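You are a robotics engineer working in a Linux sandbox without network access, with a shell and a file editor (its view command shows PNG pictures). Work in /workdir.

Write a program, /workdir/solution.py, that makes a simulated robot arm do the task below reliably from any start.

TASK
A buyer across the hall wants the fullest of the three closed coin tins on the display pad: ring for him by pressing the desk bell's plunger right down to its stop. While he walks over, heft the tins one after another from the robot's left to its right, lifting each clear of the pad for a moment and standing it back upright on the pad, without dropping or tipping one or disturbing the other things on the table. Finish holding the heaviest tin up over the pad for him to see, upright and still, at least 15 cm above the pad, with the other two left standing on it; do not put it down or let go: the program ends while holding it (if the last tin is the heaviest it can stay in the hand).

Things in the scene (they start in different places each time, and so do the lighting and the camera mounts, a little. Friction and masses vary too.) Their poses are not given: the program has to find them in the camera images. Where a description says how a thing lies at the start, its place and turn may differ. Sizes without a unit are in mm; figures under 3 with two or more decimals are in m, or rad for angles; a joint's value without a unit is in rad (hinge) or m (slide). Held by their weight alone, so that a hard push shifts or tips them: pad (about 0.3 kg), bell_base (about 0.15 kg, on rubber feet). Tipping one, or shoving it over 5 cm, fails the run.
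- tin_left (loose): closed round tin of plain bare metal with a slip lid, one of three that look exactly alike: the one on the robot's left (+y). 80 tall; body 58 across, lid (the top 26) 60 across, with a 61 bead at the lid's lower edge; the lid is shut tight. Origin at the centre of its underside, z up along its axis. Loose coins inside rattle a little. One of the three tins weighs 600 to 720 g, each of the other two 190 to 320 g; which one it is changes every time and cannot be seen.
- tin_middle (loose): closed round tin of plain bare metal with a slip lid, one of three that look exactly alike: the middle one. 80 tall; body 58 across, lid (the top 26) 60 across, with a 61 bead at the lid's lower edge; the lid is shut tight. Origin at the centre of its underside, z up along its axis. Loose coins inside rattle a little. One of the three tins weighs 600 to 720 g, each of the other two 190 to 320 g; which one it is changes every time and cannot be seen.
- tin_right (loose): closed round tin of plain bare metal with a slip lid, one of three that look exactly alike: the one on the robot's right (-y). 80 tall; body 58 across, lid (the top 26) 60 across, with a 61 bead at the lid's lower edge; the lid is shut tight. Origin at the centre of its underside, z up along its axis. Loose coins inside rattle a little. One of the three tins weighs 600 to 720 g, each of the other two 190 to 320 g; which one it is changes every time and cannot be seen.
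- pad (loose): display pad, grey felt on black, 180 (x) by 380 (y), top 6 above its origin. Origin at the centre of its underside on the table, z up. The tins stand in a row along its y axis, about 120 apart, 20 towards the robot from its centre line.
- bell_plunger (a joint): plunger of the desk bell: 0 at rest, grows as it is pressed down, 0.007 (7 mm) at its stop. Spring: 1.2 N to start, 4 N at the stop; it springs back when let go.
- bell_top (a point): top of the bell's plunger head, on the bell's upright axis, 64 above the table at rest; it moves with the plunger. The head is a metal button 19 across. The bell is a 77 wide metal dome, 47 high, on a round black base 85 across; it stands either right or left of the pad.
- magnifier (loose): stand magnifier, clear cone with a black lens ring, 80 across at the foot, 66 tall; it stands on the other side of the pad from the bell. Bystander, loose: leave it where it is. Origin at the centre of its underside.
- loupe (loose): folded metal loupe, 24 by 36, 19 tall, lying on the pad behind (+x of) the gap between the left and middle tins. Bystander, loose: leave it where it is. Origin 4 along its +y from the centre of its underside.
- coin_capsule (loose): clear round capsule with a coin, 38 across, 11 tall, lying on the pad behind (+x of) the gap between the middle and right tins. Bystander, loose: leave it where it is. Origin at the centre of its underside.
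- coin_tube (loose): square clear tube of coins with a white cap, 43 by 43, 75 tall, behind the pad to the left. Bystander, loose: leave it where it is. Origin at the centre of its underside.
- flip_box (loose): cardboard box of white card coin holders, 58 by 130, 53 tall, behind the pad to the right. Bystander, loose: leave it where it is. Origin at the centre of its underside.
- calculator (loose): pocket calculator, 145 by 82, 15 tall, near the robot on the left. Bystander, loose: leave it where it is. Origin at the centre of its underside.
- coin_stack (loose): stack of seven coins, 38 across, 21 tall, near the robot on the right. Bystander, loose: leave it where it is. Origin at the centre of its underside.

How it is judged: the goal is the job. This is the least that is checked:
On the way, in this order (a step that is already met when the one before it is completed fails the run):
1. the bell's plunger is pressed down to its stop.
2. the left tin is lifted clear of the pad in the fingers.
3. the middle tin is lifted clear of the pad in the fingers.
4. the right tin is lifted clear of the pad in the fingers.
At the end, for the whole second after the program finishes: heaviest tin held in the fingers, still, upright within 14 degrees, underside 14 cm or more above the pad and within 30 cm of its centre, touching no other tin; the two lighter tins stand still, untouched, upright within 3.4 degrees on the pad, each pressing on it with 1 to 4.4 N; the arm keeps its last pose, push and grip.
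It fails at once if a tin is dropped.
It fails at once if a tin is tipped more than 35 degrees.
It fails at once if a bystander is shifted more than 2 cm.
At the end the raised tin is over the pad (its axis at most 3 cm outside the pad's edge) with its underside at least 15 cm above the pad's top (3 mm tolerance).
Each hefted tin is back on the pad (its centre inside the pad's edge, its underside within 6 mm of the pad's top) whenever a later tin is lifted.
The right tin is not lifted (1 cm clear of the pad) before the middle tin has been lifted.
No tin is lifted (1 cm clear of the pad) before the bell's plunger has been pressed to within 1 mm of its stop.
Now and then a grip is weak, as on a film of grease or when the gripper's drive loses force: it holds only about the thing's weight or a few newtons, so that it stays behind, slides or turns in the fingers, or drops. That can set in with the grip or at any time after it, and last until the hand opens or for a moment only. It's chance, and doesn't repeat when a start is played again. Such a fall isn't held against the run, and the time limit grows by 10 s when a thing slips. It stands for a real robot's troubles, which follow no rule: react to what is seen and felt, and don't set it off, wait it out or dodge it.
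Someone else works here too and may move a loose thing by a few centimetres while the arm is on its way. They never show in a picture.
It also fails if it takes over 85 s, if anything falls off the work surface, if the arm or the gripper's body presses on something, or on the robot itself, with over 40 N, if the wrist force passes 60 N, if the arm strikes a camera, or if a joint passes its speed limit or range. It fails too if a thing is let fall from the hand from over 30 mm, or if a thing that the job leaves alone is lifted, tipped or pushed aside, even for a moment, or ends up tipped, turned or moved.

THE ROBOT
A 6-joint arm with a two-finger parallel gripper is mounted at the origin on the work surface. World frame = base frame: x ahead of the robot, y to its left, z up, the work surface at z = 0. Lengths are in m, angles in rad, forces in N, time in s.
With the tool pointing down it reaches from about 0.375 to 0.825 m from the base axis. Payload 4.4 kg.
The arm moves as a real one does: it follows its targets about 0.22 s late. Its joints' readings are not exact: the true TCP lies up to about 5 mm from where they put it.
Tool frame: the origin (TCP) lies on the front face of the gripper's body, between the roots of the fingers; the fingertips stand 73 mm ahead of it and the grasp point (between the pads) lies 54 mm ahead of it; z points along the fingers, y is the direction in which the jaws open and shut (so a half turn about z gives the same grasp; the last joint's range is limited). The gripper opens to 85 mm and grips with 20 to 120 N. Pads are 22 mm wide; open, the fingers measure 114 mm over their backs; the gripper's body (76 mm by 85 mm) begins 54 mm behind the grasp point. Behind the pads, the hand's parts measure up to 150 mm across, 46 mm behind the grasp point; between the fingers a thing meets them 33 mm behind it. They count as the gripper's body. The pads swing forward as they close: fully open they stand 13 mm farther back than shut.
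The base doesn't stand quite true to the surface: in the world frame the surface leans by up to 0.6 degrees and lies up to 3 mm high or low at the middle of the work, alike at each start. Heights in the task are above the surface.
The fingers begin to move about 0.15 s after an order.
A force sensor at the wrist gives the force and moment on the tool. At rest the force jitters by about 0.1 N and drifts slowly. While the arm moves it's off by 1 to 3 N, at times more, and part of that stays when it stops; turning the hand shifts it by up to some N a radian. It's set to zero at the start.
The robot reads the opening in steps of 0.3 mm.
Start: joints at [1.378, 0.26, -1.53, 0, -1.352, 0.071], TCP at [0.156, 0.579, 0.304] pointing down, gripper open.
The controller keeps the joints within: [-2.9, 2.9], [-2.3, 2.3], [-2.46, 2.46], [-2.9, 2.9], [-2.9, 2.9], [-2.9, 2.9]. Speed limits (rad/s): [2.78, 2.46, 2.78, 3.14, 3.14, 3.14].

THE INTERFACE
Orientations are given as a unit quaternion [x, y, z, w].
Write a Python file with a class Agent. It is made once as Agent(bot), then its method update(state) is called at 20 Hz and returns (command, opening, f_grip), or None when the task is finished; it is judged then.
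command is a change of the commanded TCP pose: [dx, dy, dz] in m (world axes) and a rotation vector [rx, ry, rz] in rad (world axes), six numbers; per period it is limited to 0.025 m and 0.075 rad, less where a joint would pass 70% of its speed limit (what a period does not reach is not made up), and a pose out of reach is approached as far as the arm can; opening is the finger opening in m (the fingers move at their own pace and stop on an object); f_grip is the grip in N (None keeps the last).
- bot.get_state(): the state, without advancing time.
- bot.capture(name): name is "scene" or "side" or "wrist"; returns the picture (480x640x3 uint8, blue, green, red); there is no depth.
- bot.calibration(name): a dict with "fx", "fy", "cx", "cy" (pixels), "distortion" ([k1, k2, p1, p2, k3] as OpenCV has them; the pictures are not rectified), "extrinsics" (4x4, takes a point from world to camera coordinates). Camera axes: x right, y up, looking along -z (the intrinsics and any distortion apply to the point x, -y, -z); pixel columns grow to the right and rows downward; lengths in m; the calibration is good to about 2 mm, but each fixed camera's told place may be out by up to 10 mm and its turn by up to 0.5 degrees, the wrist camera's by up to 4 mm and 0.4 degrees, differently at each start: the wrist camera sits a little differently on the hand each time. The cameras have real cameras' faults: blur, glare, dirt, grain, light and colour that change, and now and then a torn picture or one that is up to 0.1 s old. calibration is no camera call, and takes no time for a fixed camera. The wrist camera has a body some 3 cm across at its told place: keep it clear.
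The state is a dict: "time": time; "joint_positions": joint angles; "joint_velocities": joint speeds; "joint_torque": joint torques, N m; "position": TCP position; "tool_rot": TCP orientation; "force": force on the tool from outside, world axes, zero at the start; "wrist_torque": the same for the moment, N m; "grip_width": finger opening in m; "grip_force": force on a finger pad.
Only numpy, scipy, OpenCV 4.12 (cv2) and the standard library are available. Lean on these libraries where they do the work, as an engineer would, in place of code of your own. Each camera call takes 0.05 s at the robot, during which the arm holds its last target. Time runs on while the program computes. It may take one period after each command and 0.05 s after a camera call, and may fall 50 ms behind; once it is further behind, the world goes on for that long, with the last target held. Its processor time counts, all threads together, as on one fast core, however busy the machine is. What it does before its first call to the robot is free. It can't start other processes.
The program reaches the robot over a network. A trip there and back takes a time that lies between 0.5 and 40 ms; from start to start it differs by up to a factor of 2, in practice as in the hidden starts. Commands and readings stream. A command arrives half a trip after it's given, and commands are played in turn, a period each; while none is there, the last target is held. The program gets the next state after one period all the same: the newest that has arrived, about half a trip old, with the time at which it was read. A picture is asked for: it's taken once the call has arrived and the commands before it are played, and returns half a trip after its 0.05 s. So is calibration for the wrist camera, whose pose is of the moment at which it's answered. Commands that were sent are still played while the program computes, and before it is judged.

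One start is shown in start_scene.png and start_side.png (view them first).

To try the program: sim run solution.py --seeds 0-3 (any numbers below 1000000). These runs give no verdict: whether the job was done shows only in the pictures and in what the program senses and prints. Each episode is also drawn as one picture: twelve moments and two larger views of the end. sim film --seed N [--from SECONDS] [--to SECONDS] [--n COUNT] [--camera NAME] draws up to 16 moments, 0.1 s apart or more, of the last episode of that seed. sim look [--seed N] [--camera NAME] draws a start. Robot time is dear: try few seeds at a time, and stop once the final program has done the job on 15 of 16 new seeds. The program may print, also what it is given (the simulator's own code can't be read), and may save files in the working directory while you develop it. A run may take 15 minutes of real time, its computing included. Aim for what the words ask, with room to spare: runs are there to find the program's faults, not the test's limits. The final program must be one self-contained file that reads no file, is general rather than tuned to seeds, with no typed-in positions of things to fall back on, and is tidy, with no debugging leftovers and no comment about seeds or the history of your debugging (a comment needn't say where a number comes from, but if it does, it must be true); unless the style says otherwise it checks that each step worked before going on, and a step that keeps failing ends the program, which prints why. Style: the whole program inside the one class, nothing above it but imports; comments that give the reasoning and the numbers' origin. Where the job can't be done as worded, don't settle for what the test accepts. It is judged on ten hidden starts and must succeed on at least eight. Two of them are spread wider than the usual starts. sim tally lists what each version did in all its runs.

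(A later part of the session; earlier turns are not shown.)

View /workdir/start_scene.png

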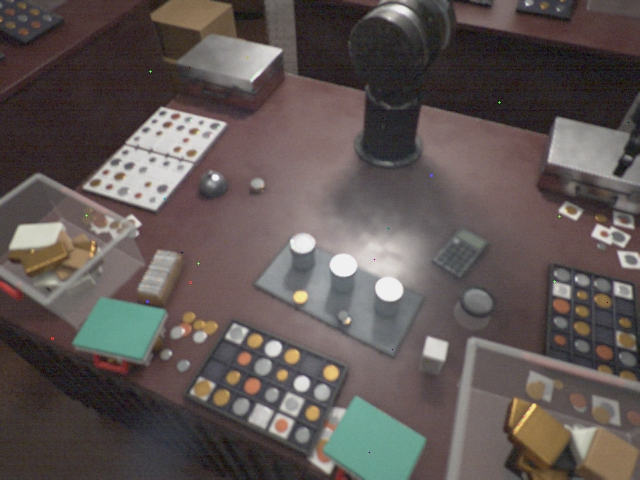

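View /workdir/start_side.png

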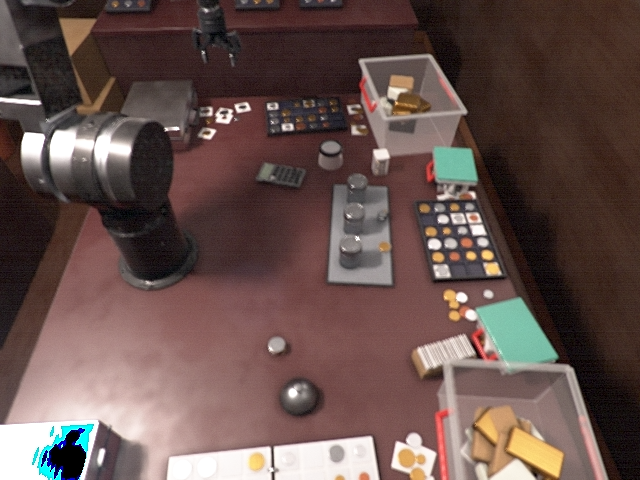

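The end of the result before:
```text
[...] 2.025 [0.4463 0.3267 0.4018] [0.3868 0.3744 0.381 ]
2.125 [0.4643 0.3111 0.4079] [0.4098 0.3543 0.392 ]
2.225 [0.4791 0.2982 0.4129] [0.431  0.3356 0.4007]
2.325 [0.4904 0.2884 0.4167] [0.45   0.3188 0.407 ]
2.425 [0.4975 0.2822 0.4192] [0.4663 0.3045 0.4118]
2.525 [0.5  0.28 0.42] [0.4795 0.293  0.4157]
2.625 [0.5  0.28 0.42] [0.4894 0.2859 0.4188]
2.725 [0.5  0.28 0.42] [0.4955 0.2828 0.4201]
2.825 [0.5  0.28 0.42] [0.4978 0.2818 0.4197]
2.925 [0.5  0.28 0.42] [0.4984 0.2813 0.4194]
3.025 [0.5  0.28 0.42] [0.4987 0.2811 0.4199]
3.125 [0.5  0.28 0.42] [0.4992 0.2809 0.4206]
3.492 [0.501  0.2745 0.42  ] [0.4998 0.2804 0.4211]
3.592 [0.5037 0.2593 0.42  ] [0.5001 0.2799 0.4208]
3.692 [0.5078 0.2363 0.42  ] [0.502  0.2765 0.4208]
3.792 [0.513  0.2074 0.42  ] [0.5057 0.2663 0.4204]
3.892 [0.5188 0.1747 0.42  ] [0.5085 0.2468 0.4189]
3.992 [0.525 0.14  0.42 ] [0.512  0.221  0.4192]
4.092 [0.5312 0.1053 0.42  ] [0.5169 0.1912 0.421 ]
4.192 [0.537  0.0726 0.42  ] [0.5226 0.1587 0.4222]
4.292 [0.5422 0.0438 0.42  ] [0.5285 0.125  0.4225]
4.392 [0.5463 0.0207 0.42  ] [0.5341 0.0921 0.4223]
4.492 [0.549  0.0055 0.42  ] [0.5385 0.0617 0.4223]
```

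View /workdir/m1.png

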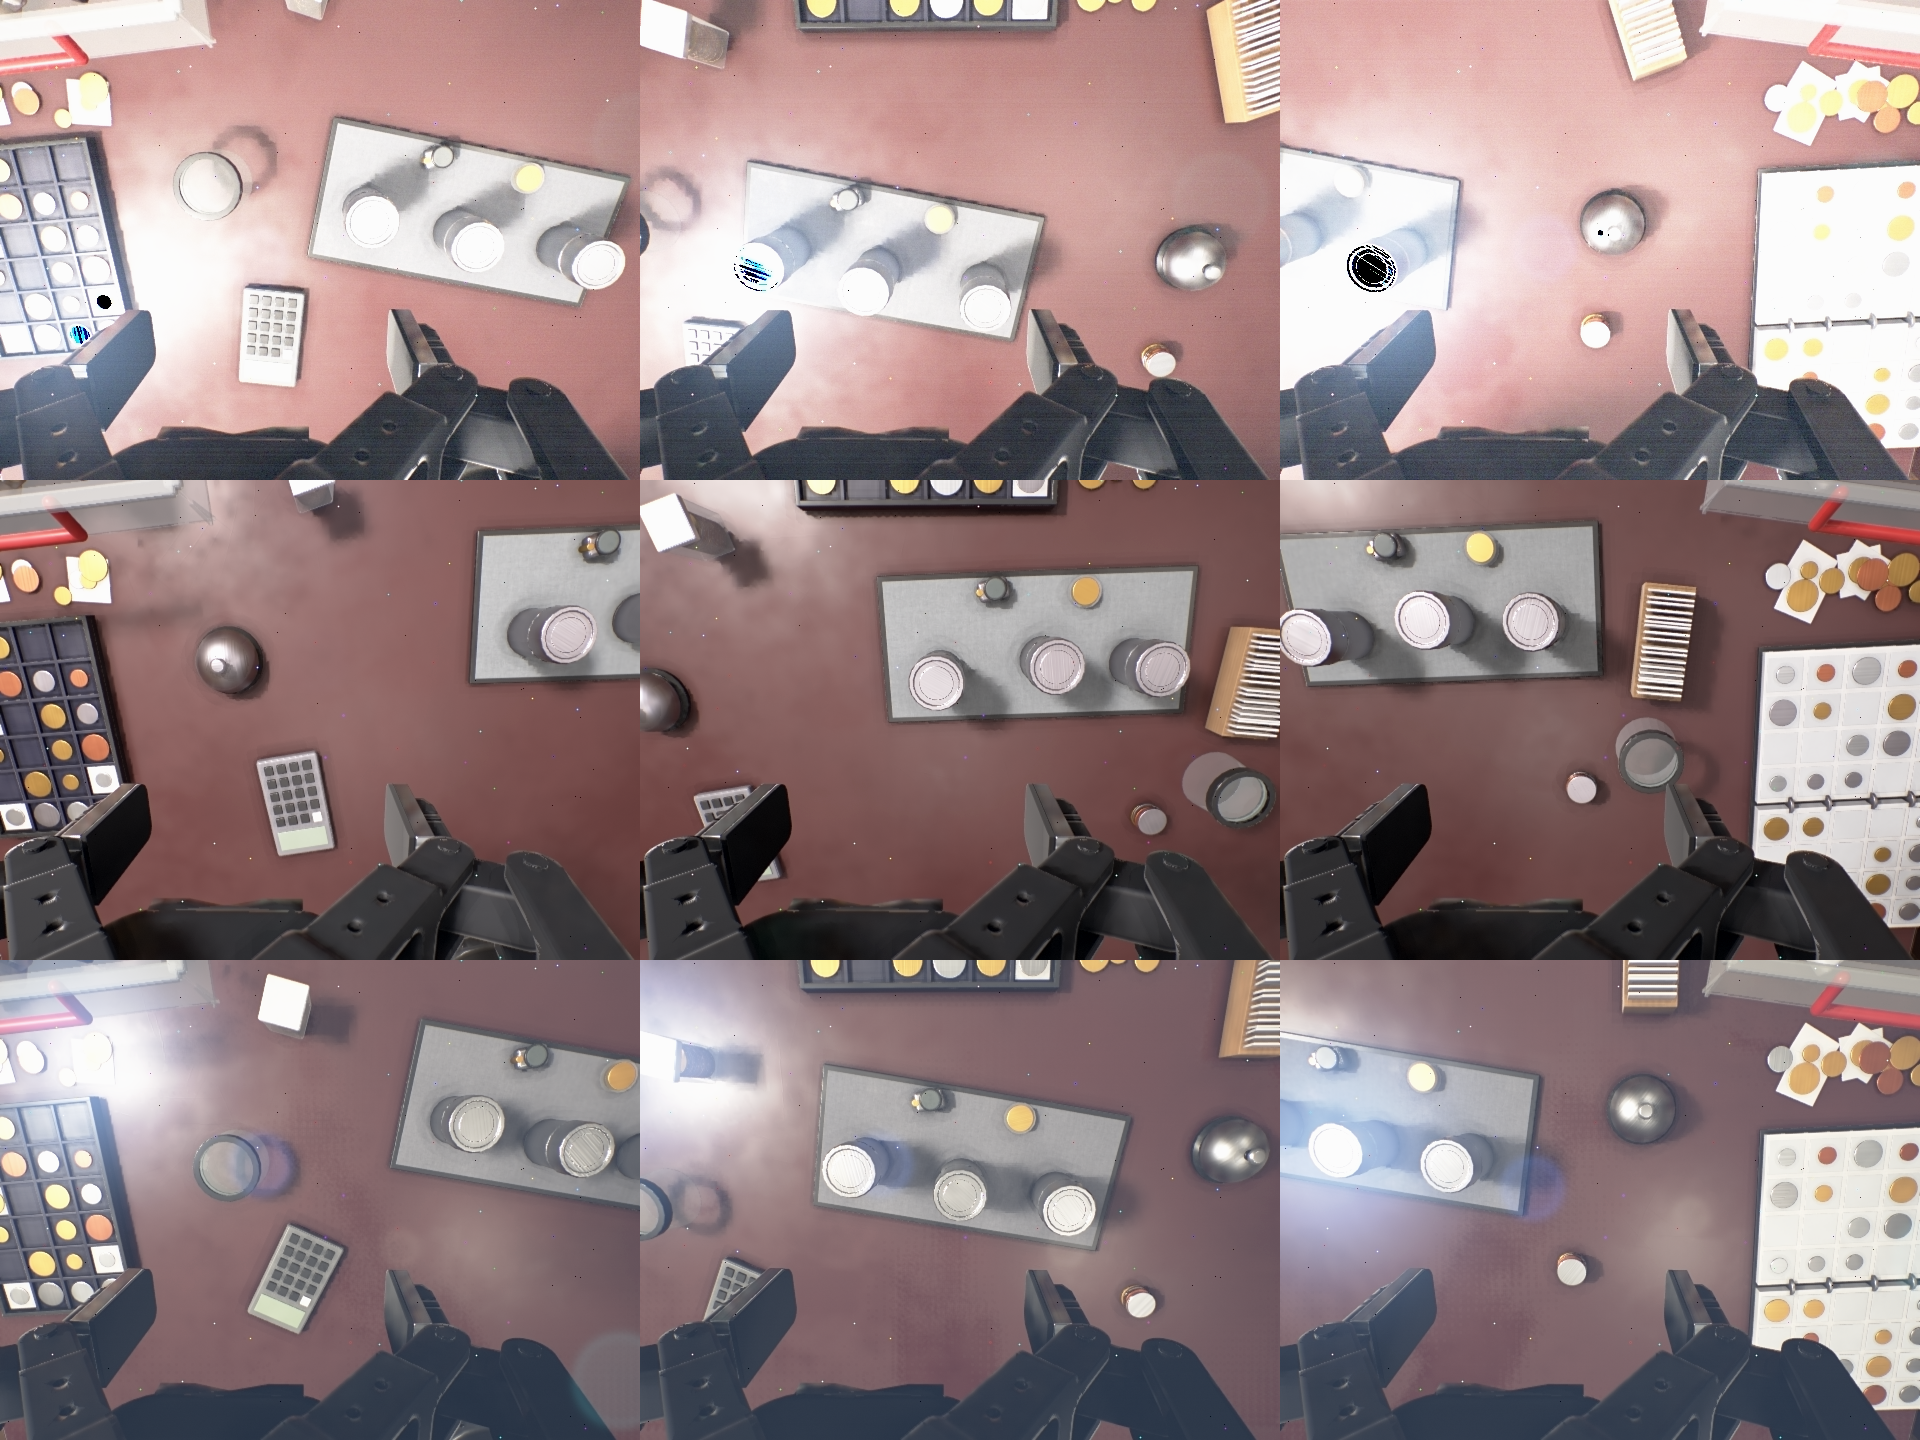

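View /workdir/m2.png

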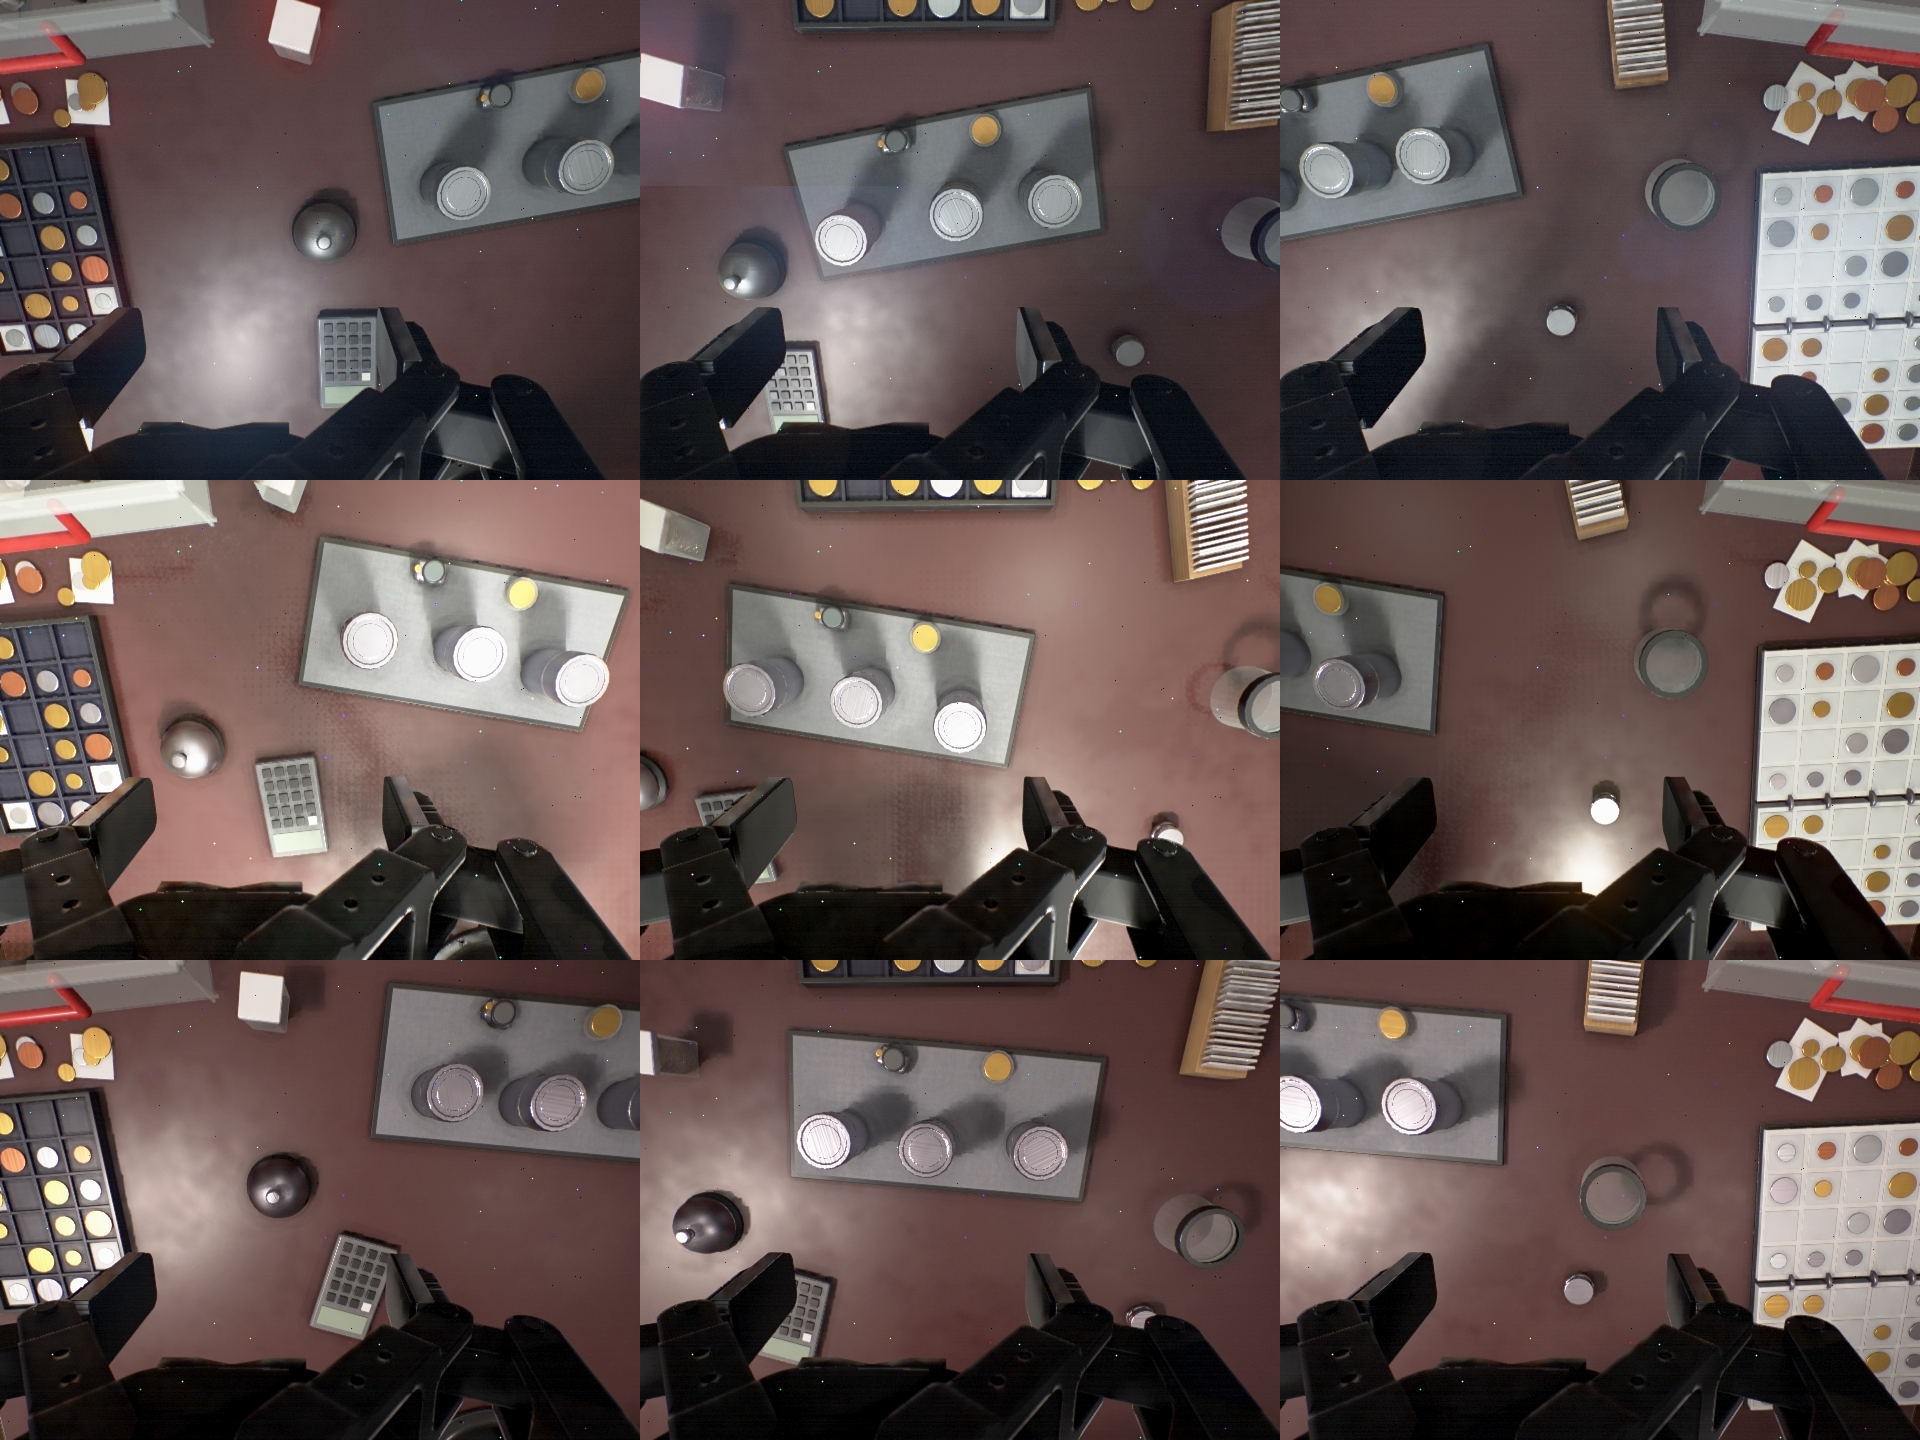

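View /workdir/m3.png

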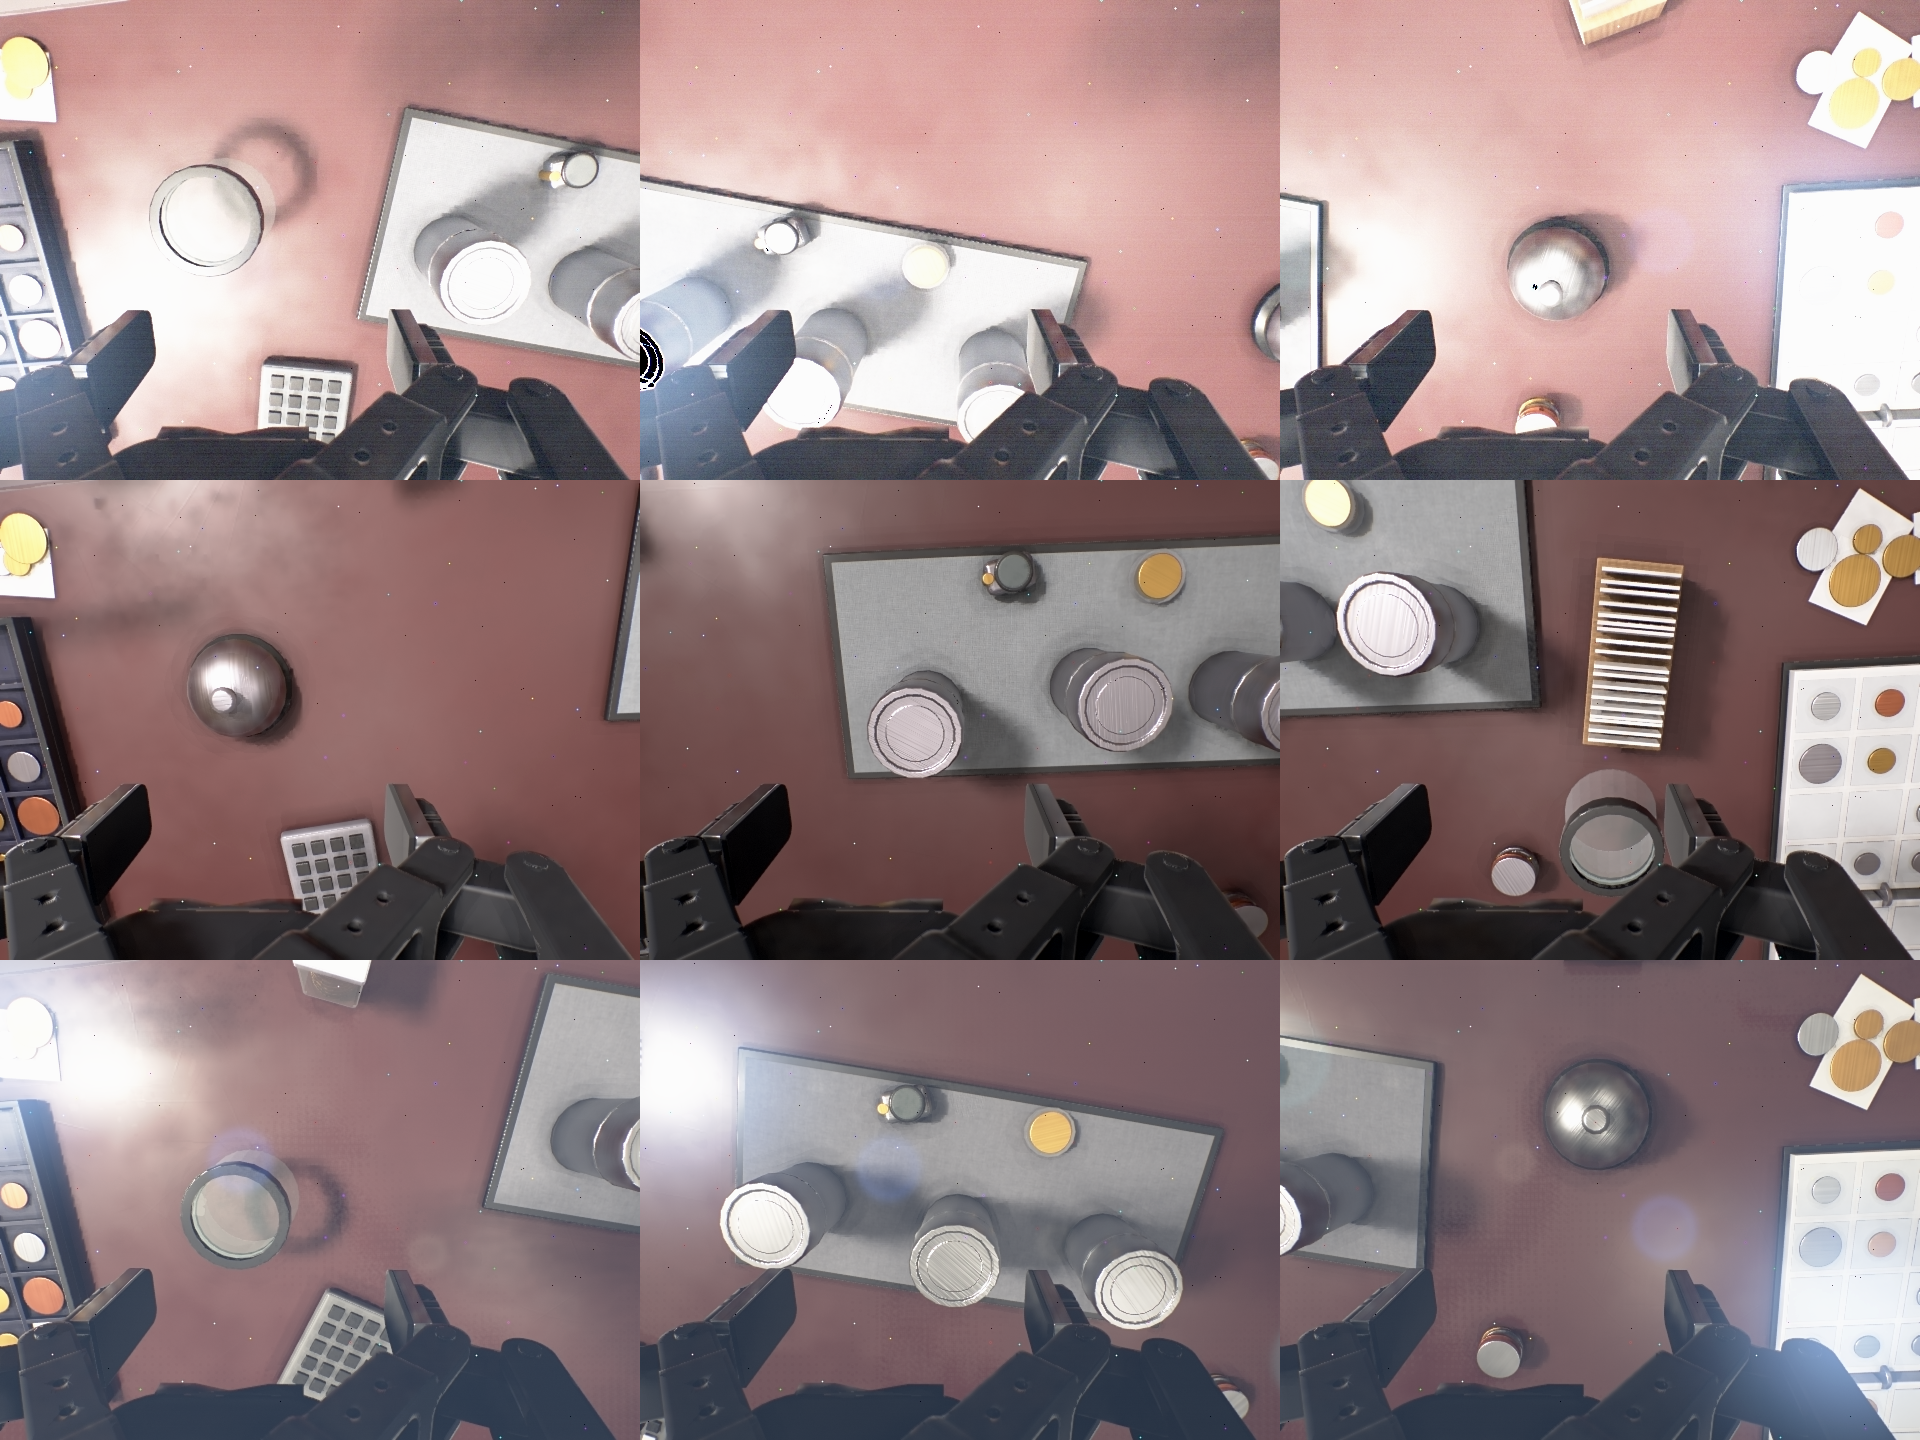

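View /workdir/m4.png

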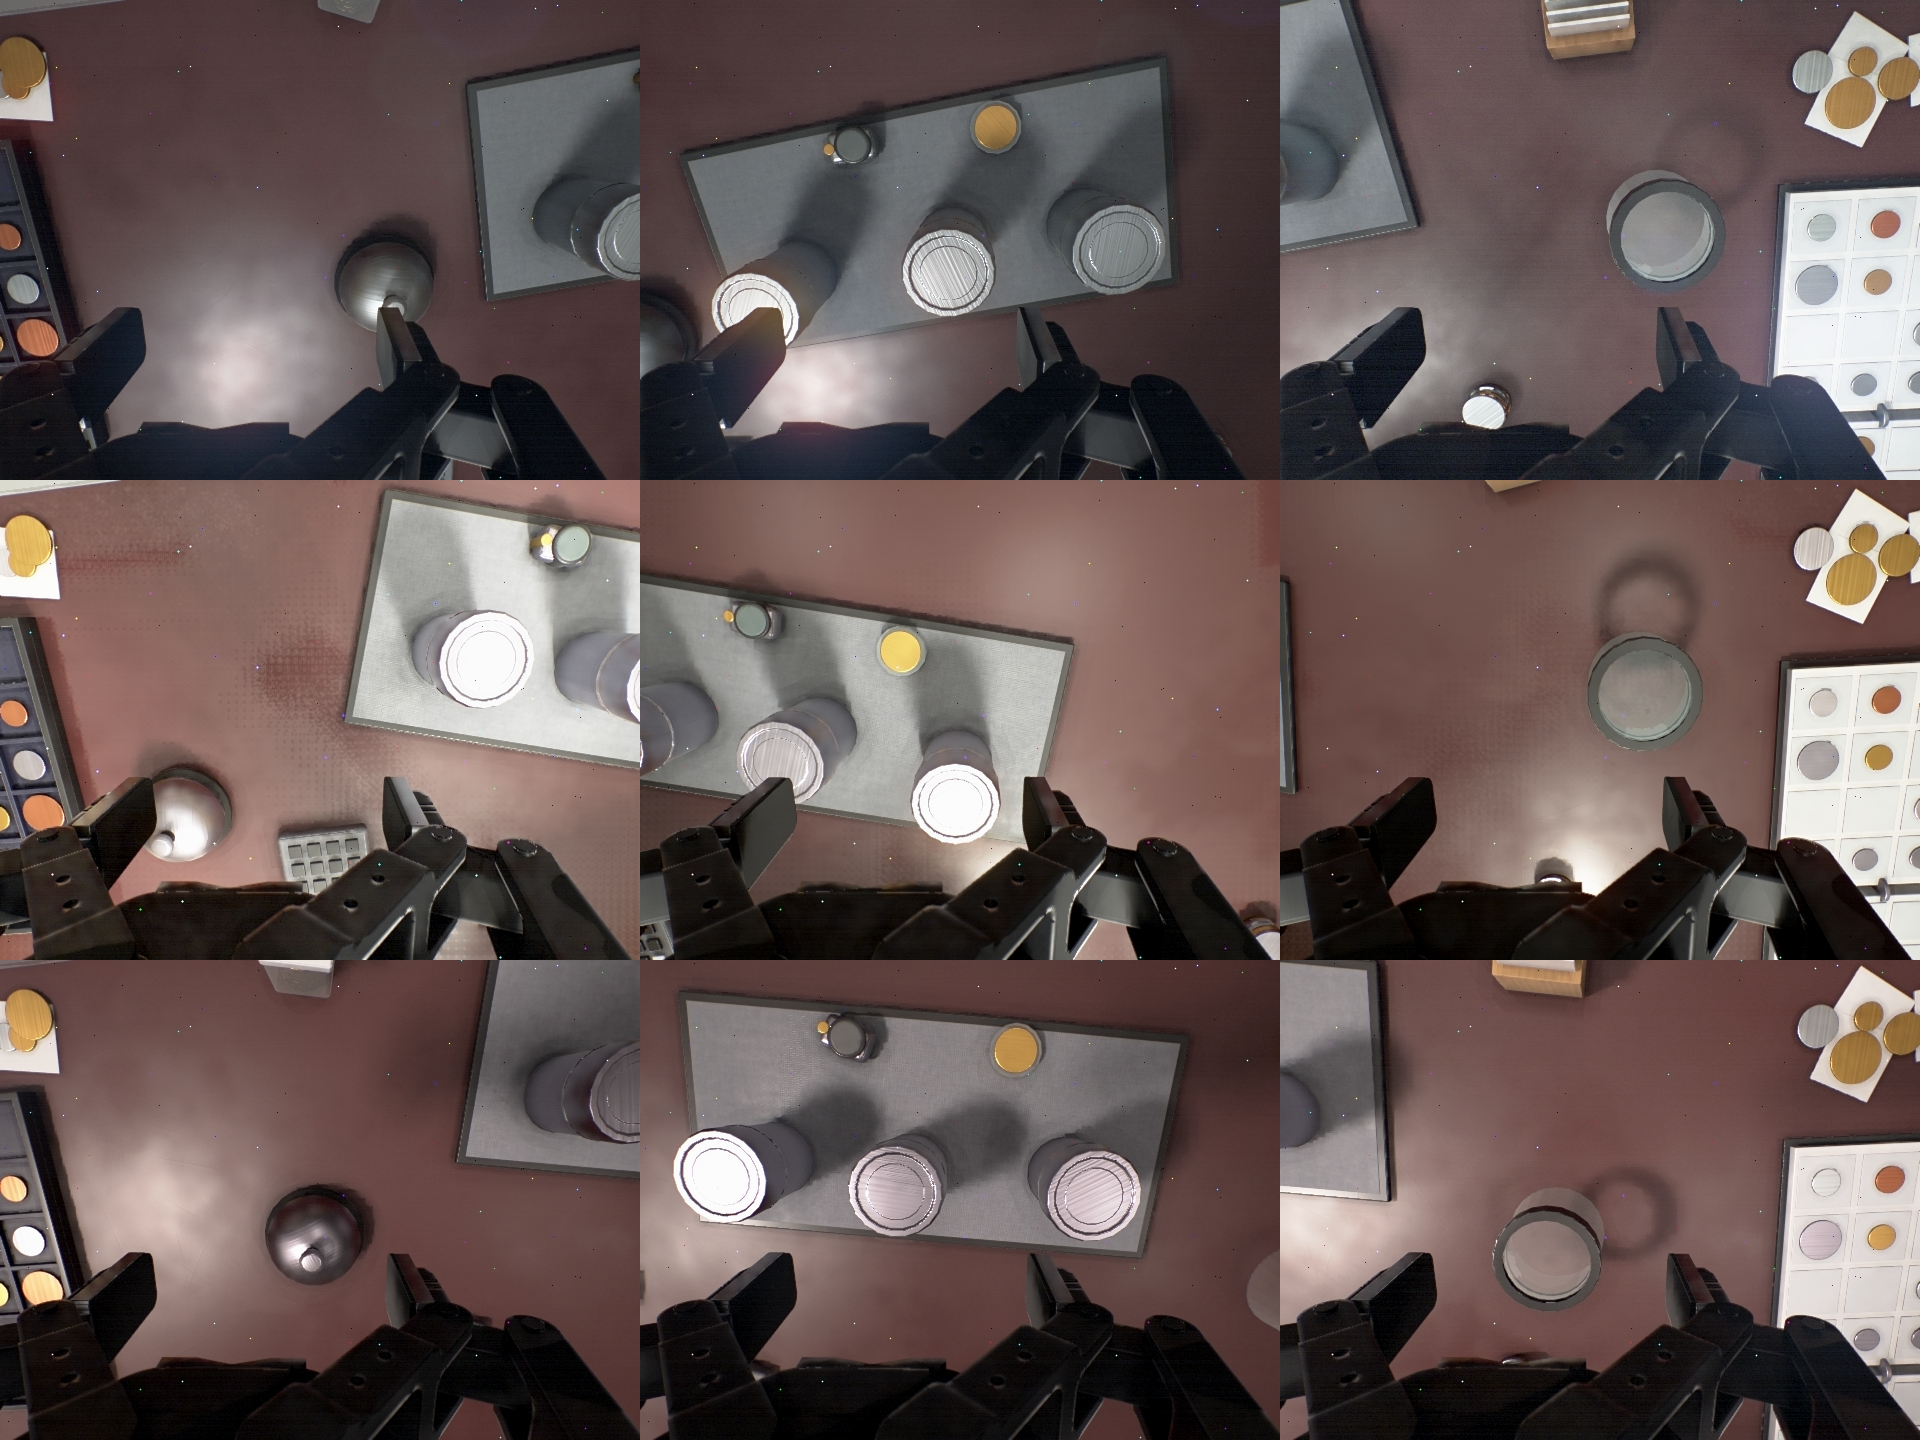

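```bash
cd /workdir; cat > vis.py <<'E'
import numpy as np, cv2, pickle, glob
from scipy.spatial.transform import Rotation as R
np.set_printoptions(precision=4,suppress=True,linewidth=160)
def H(st):
    h=np.eye(4);h[:3,:3]=R.from_quat(st['tool_rot']).as_matrix();h[:3,3]=st['position'];return h
def prep(img,c):
    K=np.array([[c['fx'],0,c['cx']],[0,c['fy'],c['cy']],[0,0,1]])
    g=cv2.undistort(img,K,np.array(c['distortion']))
    P=K@np.diag([1,-1,-1])@np.array(c['extrinsics'])[:3]
    return g,P
def warp(g,P,z,x0,y0,nx,ny,res):
    # rows: x ; cols: y
    M=P@np.array([[0,res,x0],[res,0,y0],[0,0,z],[0,0,1]])
    return cv2.warpPerspective(g,M,(ny,nx),flags=cv2.WARP_INVERSE_MAP|cv2.INTER_LINEAR,borderMode=cv2.BORDER_REPLICATE)
def orient(w,eps=3.,s=0.8):
    w=cv2.GaussianBlur(w.astype(np.float32),(0,0),s)
    gx=cv2.Sobel(w,-1,1,0,scale=1/8);gy=cv2.Sobel(w,-1,0,1,scale=1/8)
    a=(gx*gx).mean(2);b=(gy*gy).mean(2);c=(gx*gy).mean(2)
    n=a+b+eps**2
    return (a-b)/n,2*c/n
def ring(o,radii,res,wd=0.7):
    n=int(max(radii)/res+3);v,u=np.mgrid[-n:n+1,-n:n+1];r=np.hypot(u,v);t=np.arctan2(v,u)
    k=0
    for q in radii:
        e=np.exp(-.5*((r-q/res)/wd)**2);k=k+e/e.sum()/len(radii)
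    return cv2.filter2D(o[0],-1,(k*np.cos(2*t)).astype('f'),borderType=0)+cv2.filter2D(o[1],-1,(k*np.sin(2*t)).astype('f'),borderType=0)
def peaks(s,n,rad):
    s=s.copy();out=[]
    for i in range(n):
        _,v,_,(c,r)=cv2.minMaxLoc(s);out.append((r,c,v));cv2.circle(s,(c,r),rad,-9,-1)
    return out
E
cat > t1.py <<'E'
from vis import *
tiles=[]
for f in sorted(glob.glob('data/p1*')):
    sh,log=pickle.load(open(f,'rb'))
    T=np.linalg.inv(H(sh[8][3]))@np.linalg.inv(sh[8][2]['extrinsics']);print('cam',T[:3,3],R.from_matrix(T[:3,:3]).as_euler('xyz'))
    for name,z,radii in (('tin',.086,[.030,.026,.018]),('bellbase',.008,[.0425]),('dome',.018,[.0385]),('button',.064,[.0095]),('mag',.066,[.036,.029])):
      print(name)
      for i in (6,8,10,13):
        g,P=prep(sh[i][1],sh[i][2]);res=.0015
        w=warp(g,P,z,.25,-.6,350,800,res);s=ring(orient(w),radii,res)
        print('  ',i,'  '.join('(%.3f %.3f %.2f)'%(.25+r*res,-.6+c*res,v) for r,c,v in peaks(s,4,25)))
E
python3 t1.py
```

```text
cam [ 0.0663  0.0201 -0.07  ] [ 2.8735 -0.0005  1.5712]
tin
   6 (0.430 -0.043 0.54)  (0.516 0.378 0.43)  (0.542 0.515 0.41)  (0.381 0.501 0.39)
   8 (0.545 0.284 0.48)  (0.364 -0.249 0.46)  (0.486 -0.267 0.43)  (0.428 -0.043 0.42)
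   10 (0.469 -0.303 0.62)  (0.424 -0.043 0.60)  (0.358 -0.294 0.46)  (0.327 -0.502 0.36)
   13 (0.504 -0.231 0.39)  (0.448 0.089 0.36)  (0.475 -0.045 0.36)  (0.496 0.060 0.32)
bellbase
   6 (0.506 0.399 0.63)  (0.536 0.356 0.49)  (0.412 -0.094 0.43)  (0.613 0.552 0.42)
   8 (0.466 -0.309 0.60)  (0.393 -0.063 0.47)  (0.536 0.351 0.44)  (0.772 -0.024 0.36)
   10 (0.462 -0.316 0.79)  (0.409 -0.003 0.41)  (0.658 -0.354 0.34)  (0.516 0.102 0.33)
   13 (0.421 -0.058 0.43)  (0.466 -0.307 0.39)  (0.409 0.021 0.36)  (0.395 0.131 0.34)
dome
   6 (0.505 0.393 0.72)  (0.607 0.543 0.48)  (0.342 0.326 0.44)  (0.547 0.222 0.44)
   8 (0.472 -0.303 0.68)  (0.391 -0.052 0.52)  (0.538 0.339 0.45)  (0.764 -0.024 0.40)
   10 (0.468 -0.315 0.73)  (0.407 -0.012 0.49)  (0.658 -0.355 0.44)  (0.607 -0.523 0.36)
   13 (0.398 0.125 0.49)  (0.430 -0.054 0.45)  (0.466 -0.298 0.42)  (0.416 0.018 0.34)
button
   6 (0.376 0.521 0.98)  (0.497 0.531 0.87)  (0.544 0.131 0.77)  (0.585 0.534 0.71)
   8 (0.331 0.285 0.73)  (0.463 -0.312 0.72)  (0.547 0.107 0.70)  (0.745 -0.195 0.61)
   10 (0.505 -0.546 0.90)  (0.463 -0.549 0.87)  (0.316 -0.559 0.84)  (0.601 -0.538 0.61)
   13 (0.551 0.098 0.74)  (0.484 -0.246 0.46)  (0.454 0.158 0.42)  (0.523 -0.087 0.42)
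mag
   6 (0.514 0.383 0.70)  (0.424 -0.057 0.47)  (0.444 0.084 0.41)  (0.541 0.521 0.40)
   8 (0.484 -0.271 0.59)  (0.418 -0.046 0.52)  (0.550 0.297 0.43)  (0.439 0.096 0.42)
   10 (0.471 -0.307 0.65)  (0.419 -0.037 0.48)  (0.652 -0.352 0.42)  (0.345 -0.298 0.35)
   13 (0.493 -0.250 0.38)  (0.460 -0.051 0.32)  (0.448 0.017 0.30)  (0.436 0.096 0.28)
cam [ 0.0663  0.0201 -0.07  ] [ 2.8735 -0.0005  1.5712]
tin
   6 (0.523 0.362 0.61)  (0.550 0.012 0.61)  (0.562 -0.057 0.42)  (0.427 0.505 0.41)
   8 (0.550 0.006 0.67)  (0.565 -0.114 0.62)  (0.564 -0.225 0.60)  (0.413 -0.340 0.60)
   10 (0.565 -0.120 0.66)  (0.564 -0.229 0.64)  (0.412 -0.354 0.53)  (0.328 -0.502 0.47)
   13 (0.550 0.006 0.65)  (0.567 -0.114 0.61)  (0.564 -0.213 0.31)  (0.580 -0.171 0.27)
bellbase
   6 (0.512 0.374 0.74)  (0.534 -0.040 0.46)  (0.349 0.298 0.45)  (0.567 -0.130 0.42)
   8 (0.381 -0.393 0.71)  (0.532 0.005 0.53)  (0.564 -0.132 0.48)  (0.557 -0.261 0.45)
   10 (0.398 -0.358 0.54)  (0.554 -0.099 0.44)  (0.562 -0.384 0.44)  (0.512 -0.379 0.42)
   13 (0.532 0.006 0.60)  (0.539 -0.160 0.52)  (0.545 -0.301 0.37)  (0.560 -0.129 0.36)
dome
   6 (0.517 0.369 0.66)  (0.541 -0.024 0.50)  (0.609 0.543 0.47)  (0.565 -0.120 0.46)
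   8 (0.385 -0.384 0.75)  (0.409 -0.348 0.61)  (0.553 -0.256 0.58)  (0.530 -0.001 0.56)
   10 (0.391 -0.361 0.73)  (0.516 -0.375 0.46)  (0.564 -0.378 0.45)  (0.564 -0.225 0.42)
   13 (0.528 0.018 0.68)  (0.550 -0.142 0.67)  (0.550 -0.289 0.40)  (0.356 0.225 0.38)
button
   6 (0.500 0.531 0.97)  (0.376 0.561 0.95)  (0.378 0.521 0.92)  (0.639 -0.028 0.87)
   8 (0.643 -0.054 0.82)  (0.746 -0.144 0.59)  (0.746 -0.196 0.58)  (0.298 0.225 0.52)
   10 (0.465 -0.549 0.96)  (0.506 -0.546 0.96)  (0.378 -0.555 0.95)  (0.374 -0.510 0.92)
   13 (0.641 -0.051 0.77)  (0.639 -0.139 0.56)  (0.655 0.169 0.45)  (0.400 0.143 0.41)
mag
   6 (0.522 0.362 0.61)  (0.544 0.005 0.50)  (0.564 -0.077 0.46)  (0.384 0.298 0.38)
   8 (0.409 -0.348 0.71)  (0.544 0.006 0.62)  (0.567 -0.115 0.57)  (0.557 -0.234 0.54)
   10 (0.407 -0.355 0.65)  (0.564 -0.108 0.54)  (0.564 -0.231 0.53)  (0.547 -0.367 0.43)
   13 (0.545 0.005 0.57)  (0.557 -0.126 0.52)  (0.559 -0.226 0.28)  (0.619 0.027 0.28)
cam [ 0.0663  0.0201 -0.07  ] [ 2.8735 -0.0005  1.5712]
tin
   6 (0.538 0.107 0.58)  (0.511 -0.012 0.54)  (0.493 0.360 0.48)  (0.340 0.576 0.38)
   8 (0.541 0.101 0.65)  (0.493 -0.133 0.60)  (0.516 -0.018 0.56)  (0.382 -0.226 0.46)
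   10 (0.497 -0.136 0.61)  (0.559 -0.334 0.54)  (0.512 -0.019 0.49)  (0.325 -0.504 0.47)
   13 (0.493 -0.132 0.65)  (0.541 0.101 0.62)  (0.516 -0.018 0.52)  (0.628 0.129 0.28)
bellbase
   6 (0.478 0.378 0.68)  (0.327 0.297 0.44)  (0.497 -0.058 0.40)  (0.542 0.089 0.40)
   8 (0.475 0.400 0.53)  (0.483 -0.157 0.50)  (0.535 0.117 0.49)  (0.480 0.318 0.46)
   10 (0.551 -0.343 0.59)  (0.483 -0.094 0.41)  (0.559 -0.177 0.38)  (0.502 0.023 0.37)
   13 (0.450 -0.168 0.55)  (0.517 0.137 0.44)  (0.497 -0.025 0.37)  (0.576 -0.066 0.34)
dome
   6 (0.484 0.374 0.75)  (0.504 -0.054 0.51)  (0.536 0.093 0.43)  (0.302 0.306 0.41)
   8 (0.469 -0.156 0.57)  (0.478 0.389 0.54)  (0.518 0.122 0.50)  (0.504 -0.022 0.49)
   10 (0.548 -0.346 0.57)  (0.480 -0.105 0.47)  (0.500 0.021 0.46)  (0.556 -0.181 0.39)
   13 (0.460 -0.166 0.78)  (0.518 0.132 0.61)  (0.484 -0.012 0.54)  (0.557 -0.166 0.36)
button
   6 (0.376 0.557 0.98)  (0.499 0.527 0.94)  (0.416 0.559 0.90)  (0.459 0.523 0.88)
   8 (0.557 -0.306 0.88)  (0.611 0.015 0.67)  (0.551 -0.345 0.65)  (0.744 -0.198 0.59)
   10 (0.504 -0.549 0.97)  (0.462 -0.550 0.95)  (0.553 -0.327 0.91)  (0.374 -0.555 0.76)
   13 (0.611 0.014 0.62)  (0.592 -0.077 0.56)  (0.489 -0.054 0.53)  (0.542 0.012 0.42)
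mag
   6 (0.487 0.366 0.76)  (0.508 -0.030 0.51)  (0.536 0.095 0.50)  (0.385 0.279 0.35)
   8 (0.490 -0.141 0.57)  (0.535 0.107 0.53)  (0.491 0.350 0.53)  (0.508 -0.016 0.52)
   10 (0.491 -0.127 0.54)  (0.510 -0.006 0.53)  (0.554 -0.339 0.51)  (0.556 -0.199 0.34)
   13 (0.487 -0.138 0.57)  (0.534 0.111 0.52)  (0.504 -0.015 0.42)  (0.627 0.146 0.34)
cam [ 0.0663  0.0201 -0.07  ] [ 2.8735 -0.0005  1.5712]
tin
   6 (0.508 0.117 0.59)  (0.534 -0.007 0.54)  (0.457 0.258 0.46)  (0.427 0.509 0.37)
   8 (0.506 0.113 0.68)  (0.535 -0.010 0.64)  (0.550 -0.114 0.59)  (0.469 0.224 0.41)
   10 (0.545 -0.118 0.63)  (0.530 -0.015 0.63)  (0.504 -0.388 0.50)  (0.327 -0.501 0.50)
   13 (0.532 -0.013 0.62)  (0.548 -0.112 0.55)  (0.508 0.111 0.43)  (0.457 0.074 0.39)
bellbase
   6 (0.450 0.258 0.59)  (0.493 0.096 0.42)  (0.520 -0.057 0.36)  (0.573 0.153 0.36)
   8 (0.441 0.261 0.47)  (0.490 -0.433 0.44)  (0.535 -0.147 0.44)  (0.487 0.122 0.44)
   10 (0.499 -0.396 0.63)  (0.601 0.018 0.35)  (0.665 -0.351 0.34)  (0.522 0.030 0.32)
   13 (0.400 0.102 0.46)  (0.532 -0.145 0.44)  (0.517 -0.006 0.43)  (0.465 0.159 0.43)
dome
   6 (0.454 0.263 0.55)  (0.491 0.087 0.44)  (0.522 -0.057 0.42)  (0.605 0.543 0.40)
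   8 (0.494 -0.420 0.49)  (0.483 0.131 0.49)  (0.548 -0.124 0.46)  (0.447 0.255 0.45)
   10 (0.497 -0.399 0.72)  (0.524 0.026 0.45)  (0.607 -0.523 0.39)  (0.659 -0.348 0.38)
   13 (0.529 -0.144 0.68)  (0.510 -0.010 0.67)  (0.472 0.150 0.55)  (0.409 0.102 0.50)
button
   6 (0.373 0.563 0.97)  (0.497 0.531 0.95)  (0.413 0.564 0.87)  (0.457 0.528 0.87)
   8 (0.610 0.051 0.70)  (0.445 0.234 0.69)  (0.745 -0.193 0.57)  (0.745 -0.141 0.54)
   10 (0.506 -0.544 0.96)  (0.463 -0.546 0.94)  (0.376 -0.552 0.91)  (0.374 -0.507 0.85)
   13 (0.610 0.046 0.67)  (0.623 -0.042 0.51)  (0.370 -0.106 0.41)  (0.523 0.003 0.40)
mag
   6 (0.504 0.107 0.47)  (0.465 0.261 0.46)  (0.534 -0.022 0.43)  (0.325 0.230 0.35)
   8 (0.500 0.117 0.58)  (0.536 -0.012 0.51)  (0.545 -0.121 0.47)  (0.504 -0.390 0.45)
   10 (0.500 -0.393 0.61)  (0.530 -0.001 0.47)  (0.545 -0.108 0.47)  (0.653 -0.337 0.41)
   13 (0.530 -0.012 0.53)  (0.542 -0.127 0.50)  (0.445 0.080 0.45)  (0.500 0.120 0.38)
cam [ 0.0663  0.0202 -0.07  ] [ 2.8735 -0.0005  1.5712]
tin
   6 (0.416 0.408 0.60)  (0.499 -0.010 0.57)  (0.539 0.210 0.54)  (0.526 0.099 0.51)
   8 (0.497 -0.015 0.60)  (0.526 0.090 0.60)  (0.539 0.204 0.57)  (0.523 -0.346 0.38)
   10 (0.499 -0.021 0.48)  (0.328 -0.499 0.46)  (0.517 -0.373 0.43)  (0.469 -0.492 0.41)
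   13 (0.500 -0.015 0.59)  (0.529 0.090 0.36)  (0.580 -0.057 0.36)  (0.582 -0.012 0.31)
bellbase
   6 (0.404 0.428 0.64)  (0.349 0.303 0.44)  (0.570 0.011 0.41)  (0.514 0.058 0.39)
   8 (0.506 -0.414 0.51)  (0.483 -0.009 0.47)  (0.295 -0.181 0.43)  (0.401 0.424 0.43)
   10 (0.512 -0.381 0.52)  (0.478 0.023 0.35)  (0.560 0.026 0.33)  (0.607 -0.534 0.32)
   13 (0.475 -0.021 0.46)  (0.570 0.006 0.35)  (0.374 0.293 0.33)  (0.524 0.261 0.31)
dome
   6 (0.403 0.418 0.60)  (0.356 0.304 0.48)  (0.518 0.065 0.47)  (0.318 0.300 0.47)
   8 (0.511 -0.402 0.54)  (0.487 -0.021 0.54)  (0.520 -0.364 0.47)  (0.708 -0.304 0.45)
   10 (0.514 -0.382 0.70)  (0.483 0.018 0.48)  (0.610 -0.523 0.39)  (0.292 -0.534 0.36)
   13 (0.468 -0.016 0.59)  (0.504 0.122 0.38)  (0.529 0.249 0.34)  (0.364 -0.055 0.33)
button
   6 (0.376 0.557 0.97)  (0.499 0.527 0.95)  (0.610 0.146 0.86)  (0.416 0.559 0.85)
   8 (0.615 0.117 0.80)  (0.745 -0.144 0.61)  (0.745 -0.193 0.58)  (0.742 -0.045 0.52)
   10 (0.510 -0.544 0.97)  (0.466 -0.547 0.96)  (0.381 -0.553 0.92)  (0.321 -0.559 0.82)
   13 (0.615 0.108 0.71)  (0.595 0.018 0.63)  (0.385 -0.249 0.45)  (0.500 0.105 0.41)
mag
   6 (0.415 0.411 0.51)  (0.539 0.209 0.49)  (0.524 0.090 0.48)  (0.496 -0.025 0.46)
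   8 (0.493 -0.016 0.56)  (0.518 -0.373 0.55)  (0.536 0.216 0.50)  (0.522 0.098 0.45)
   10 (0.516 -0.378 0.60)  (0.493 -0.009 0.51)  (0.319 -0.498 0.35)  (0.562 -0.100 0.33)
   13 (0.494 -0.015 0.50)  (0.520 0.102 0.37)  (0.574 -0.060 0.30)  (0.553 0.167 0.29)
cam [ 0.0663  0.0201 -0.07  ] [ 2.8735 -0.0005  1.5712]
tin
   6 (0.465 0.309 0.56)  (0.557 0.026 0.51)  (0.568 0.131 0.50)  (0.433 0.504 0.40)
   8 (0.567 0.123 0.67)  (0.554 -0.102 0.55)  (0.564 0.018 0.54)  (0.474 0.273 0.46)
   10 (0.554 -0.105 0.67)  (0.331 -0.502 0.57)  (0.462 -0.310 0.43)  (0.557 0.014 0.43)
   13 (0.554 -0.099 0.68)  (0.568 0.122 0.66)  (0.562 0.021 0.56)  (0.591 -0.030 0.34)
bellbase
   6 (0.456 0.315 0.85)  (0.565 0.113 0.47)  (0.573 -0.031 0.43)  (0.316 0.219 0.41)
   8 (0.439 -0.342 0.68)  (0.456 0.309 0.62)  (0.557 0.138 0.49)  (0.640 0.140 0.42)
   10 (0.451 -0.313 0.60)  (0.562 -0.084 0.36)  (0.553 0.084 0.34)  (0.631 -0.004 0.33)
   13 (0.534 -0.130 0.60)  (0.553 0.165 0.53)  (0.544 0.023 0.46)  (0.639 0.137 0.45)
dome
   6 (0.456 0.317 0.72)  (0.613 0.539 0.53)  (0.564 -0.009 0.51)  (0.568 0.113 0.49)
   8 (0.444 -0.333 0.75)  (0.554 -0.109 0.56)  (0.454 0.314 0.55)  (0.554 0.149 0.54)
   10 (0.450 -0.315 0.72)  (0.611 -0.526 0.41)  (0.553 -0.078 0.41)  (0.631 -0.009 0.40)
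   13 (0.538 -0.121 0.70)  (0.553 0.164 0.67)  (0.547 0.029 0.59)  (0.463 -0.295 0.41)
button
   6 (0.381 0.557 0.97)  (0.504 0.527 0.97)  (0.500 0.566 0.95)  (0.421 0.559 0.92)
   8 (0.652 0.051 0.58)  (0.346 -0.237 0.57)  (0.463 0.273 0.56)  (0.319 0.174 0.55)
   10 (0.510 -0.547 0.96)  (0.468 -0.549 0.91)  (0.617 -0.514 0.68)  (0.381 -0.555 0.66)
   13 (0.641 -0.052 0.62)  (0.649 0.048 0.53)  (0.418 0.131 0.44)  (0.523 -0.132 0.41)
mag
   6 (0.469 0.307 0.58)  (0.568 0.131 0.46)  (0.560 0.012 0.45)  (0.607 0.549 0.36)
   8 (0.462 -0.301 0.73)  (0.567 0.132 0.60)  (0.556 -0.105 0.50)  (0.557 0.021 0.50)
   10 (0.456 -0.312 0.64)  (0.556 -0.093 0.53)  (0.655 -0.309 0.40)  (0.322 -0.508 0.35)
   13 (0.550 -0.109 0.62)  (0.567 0.132 0.56)  (0.556 0.023 0.51)  (0.631 0.000 0.32)
```

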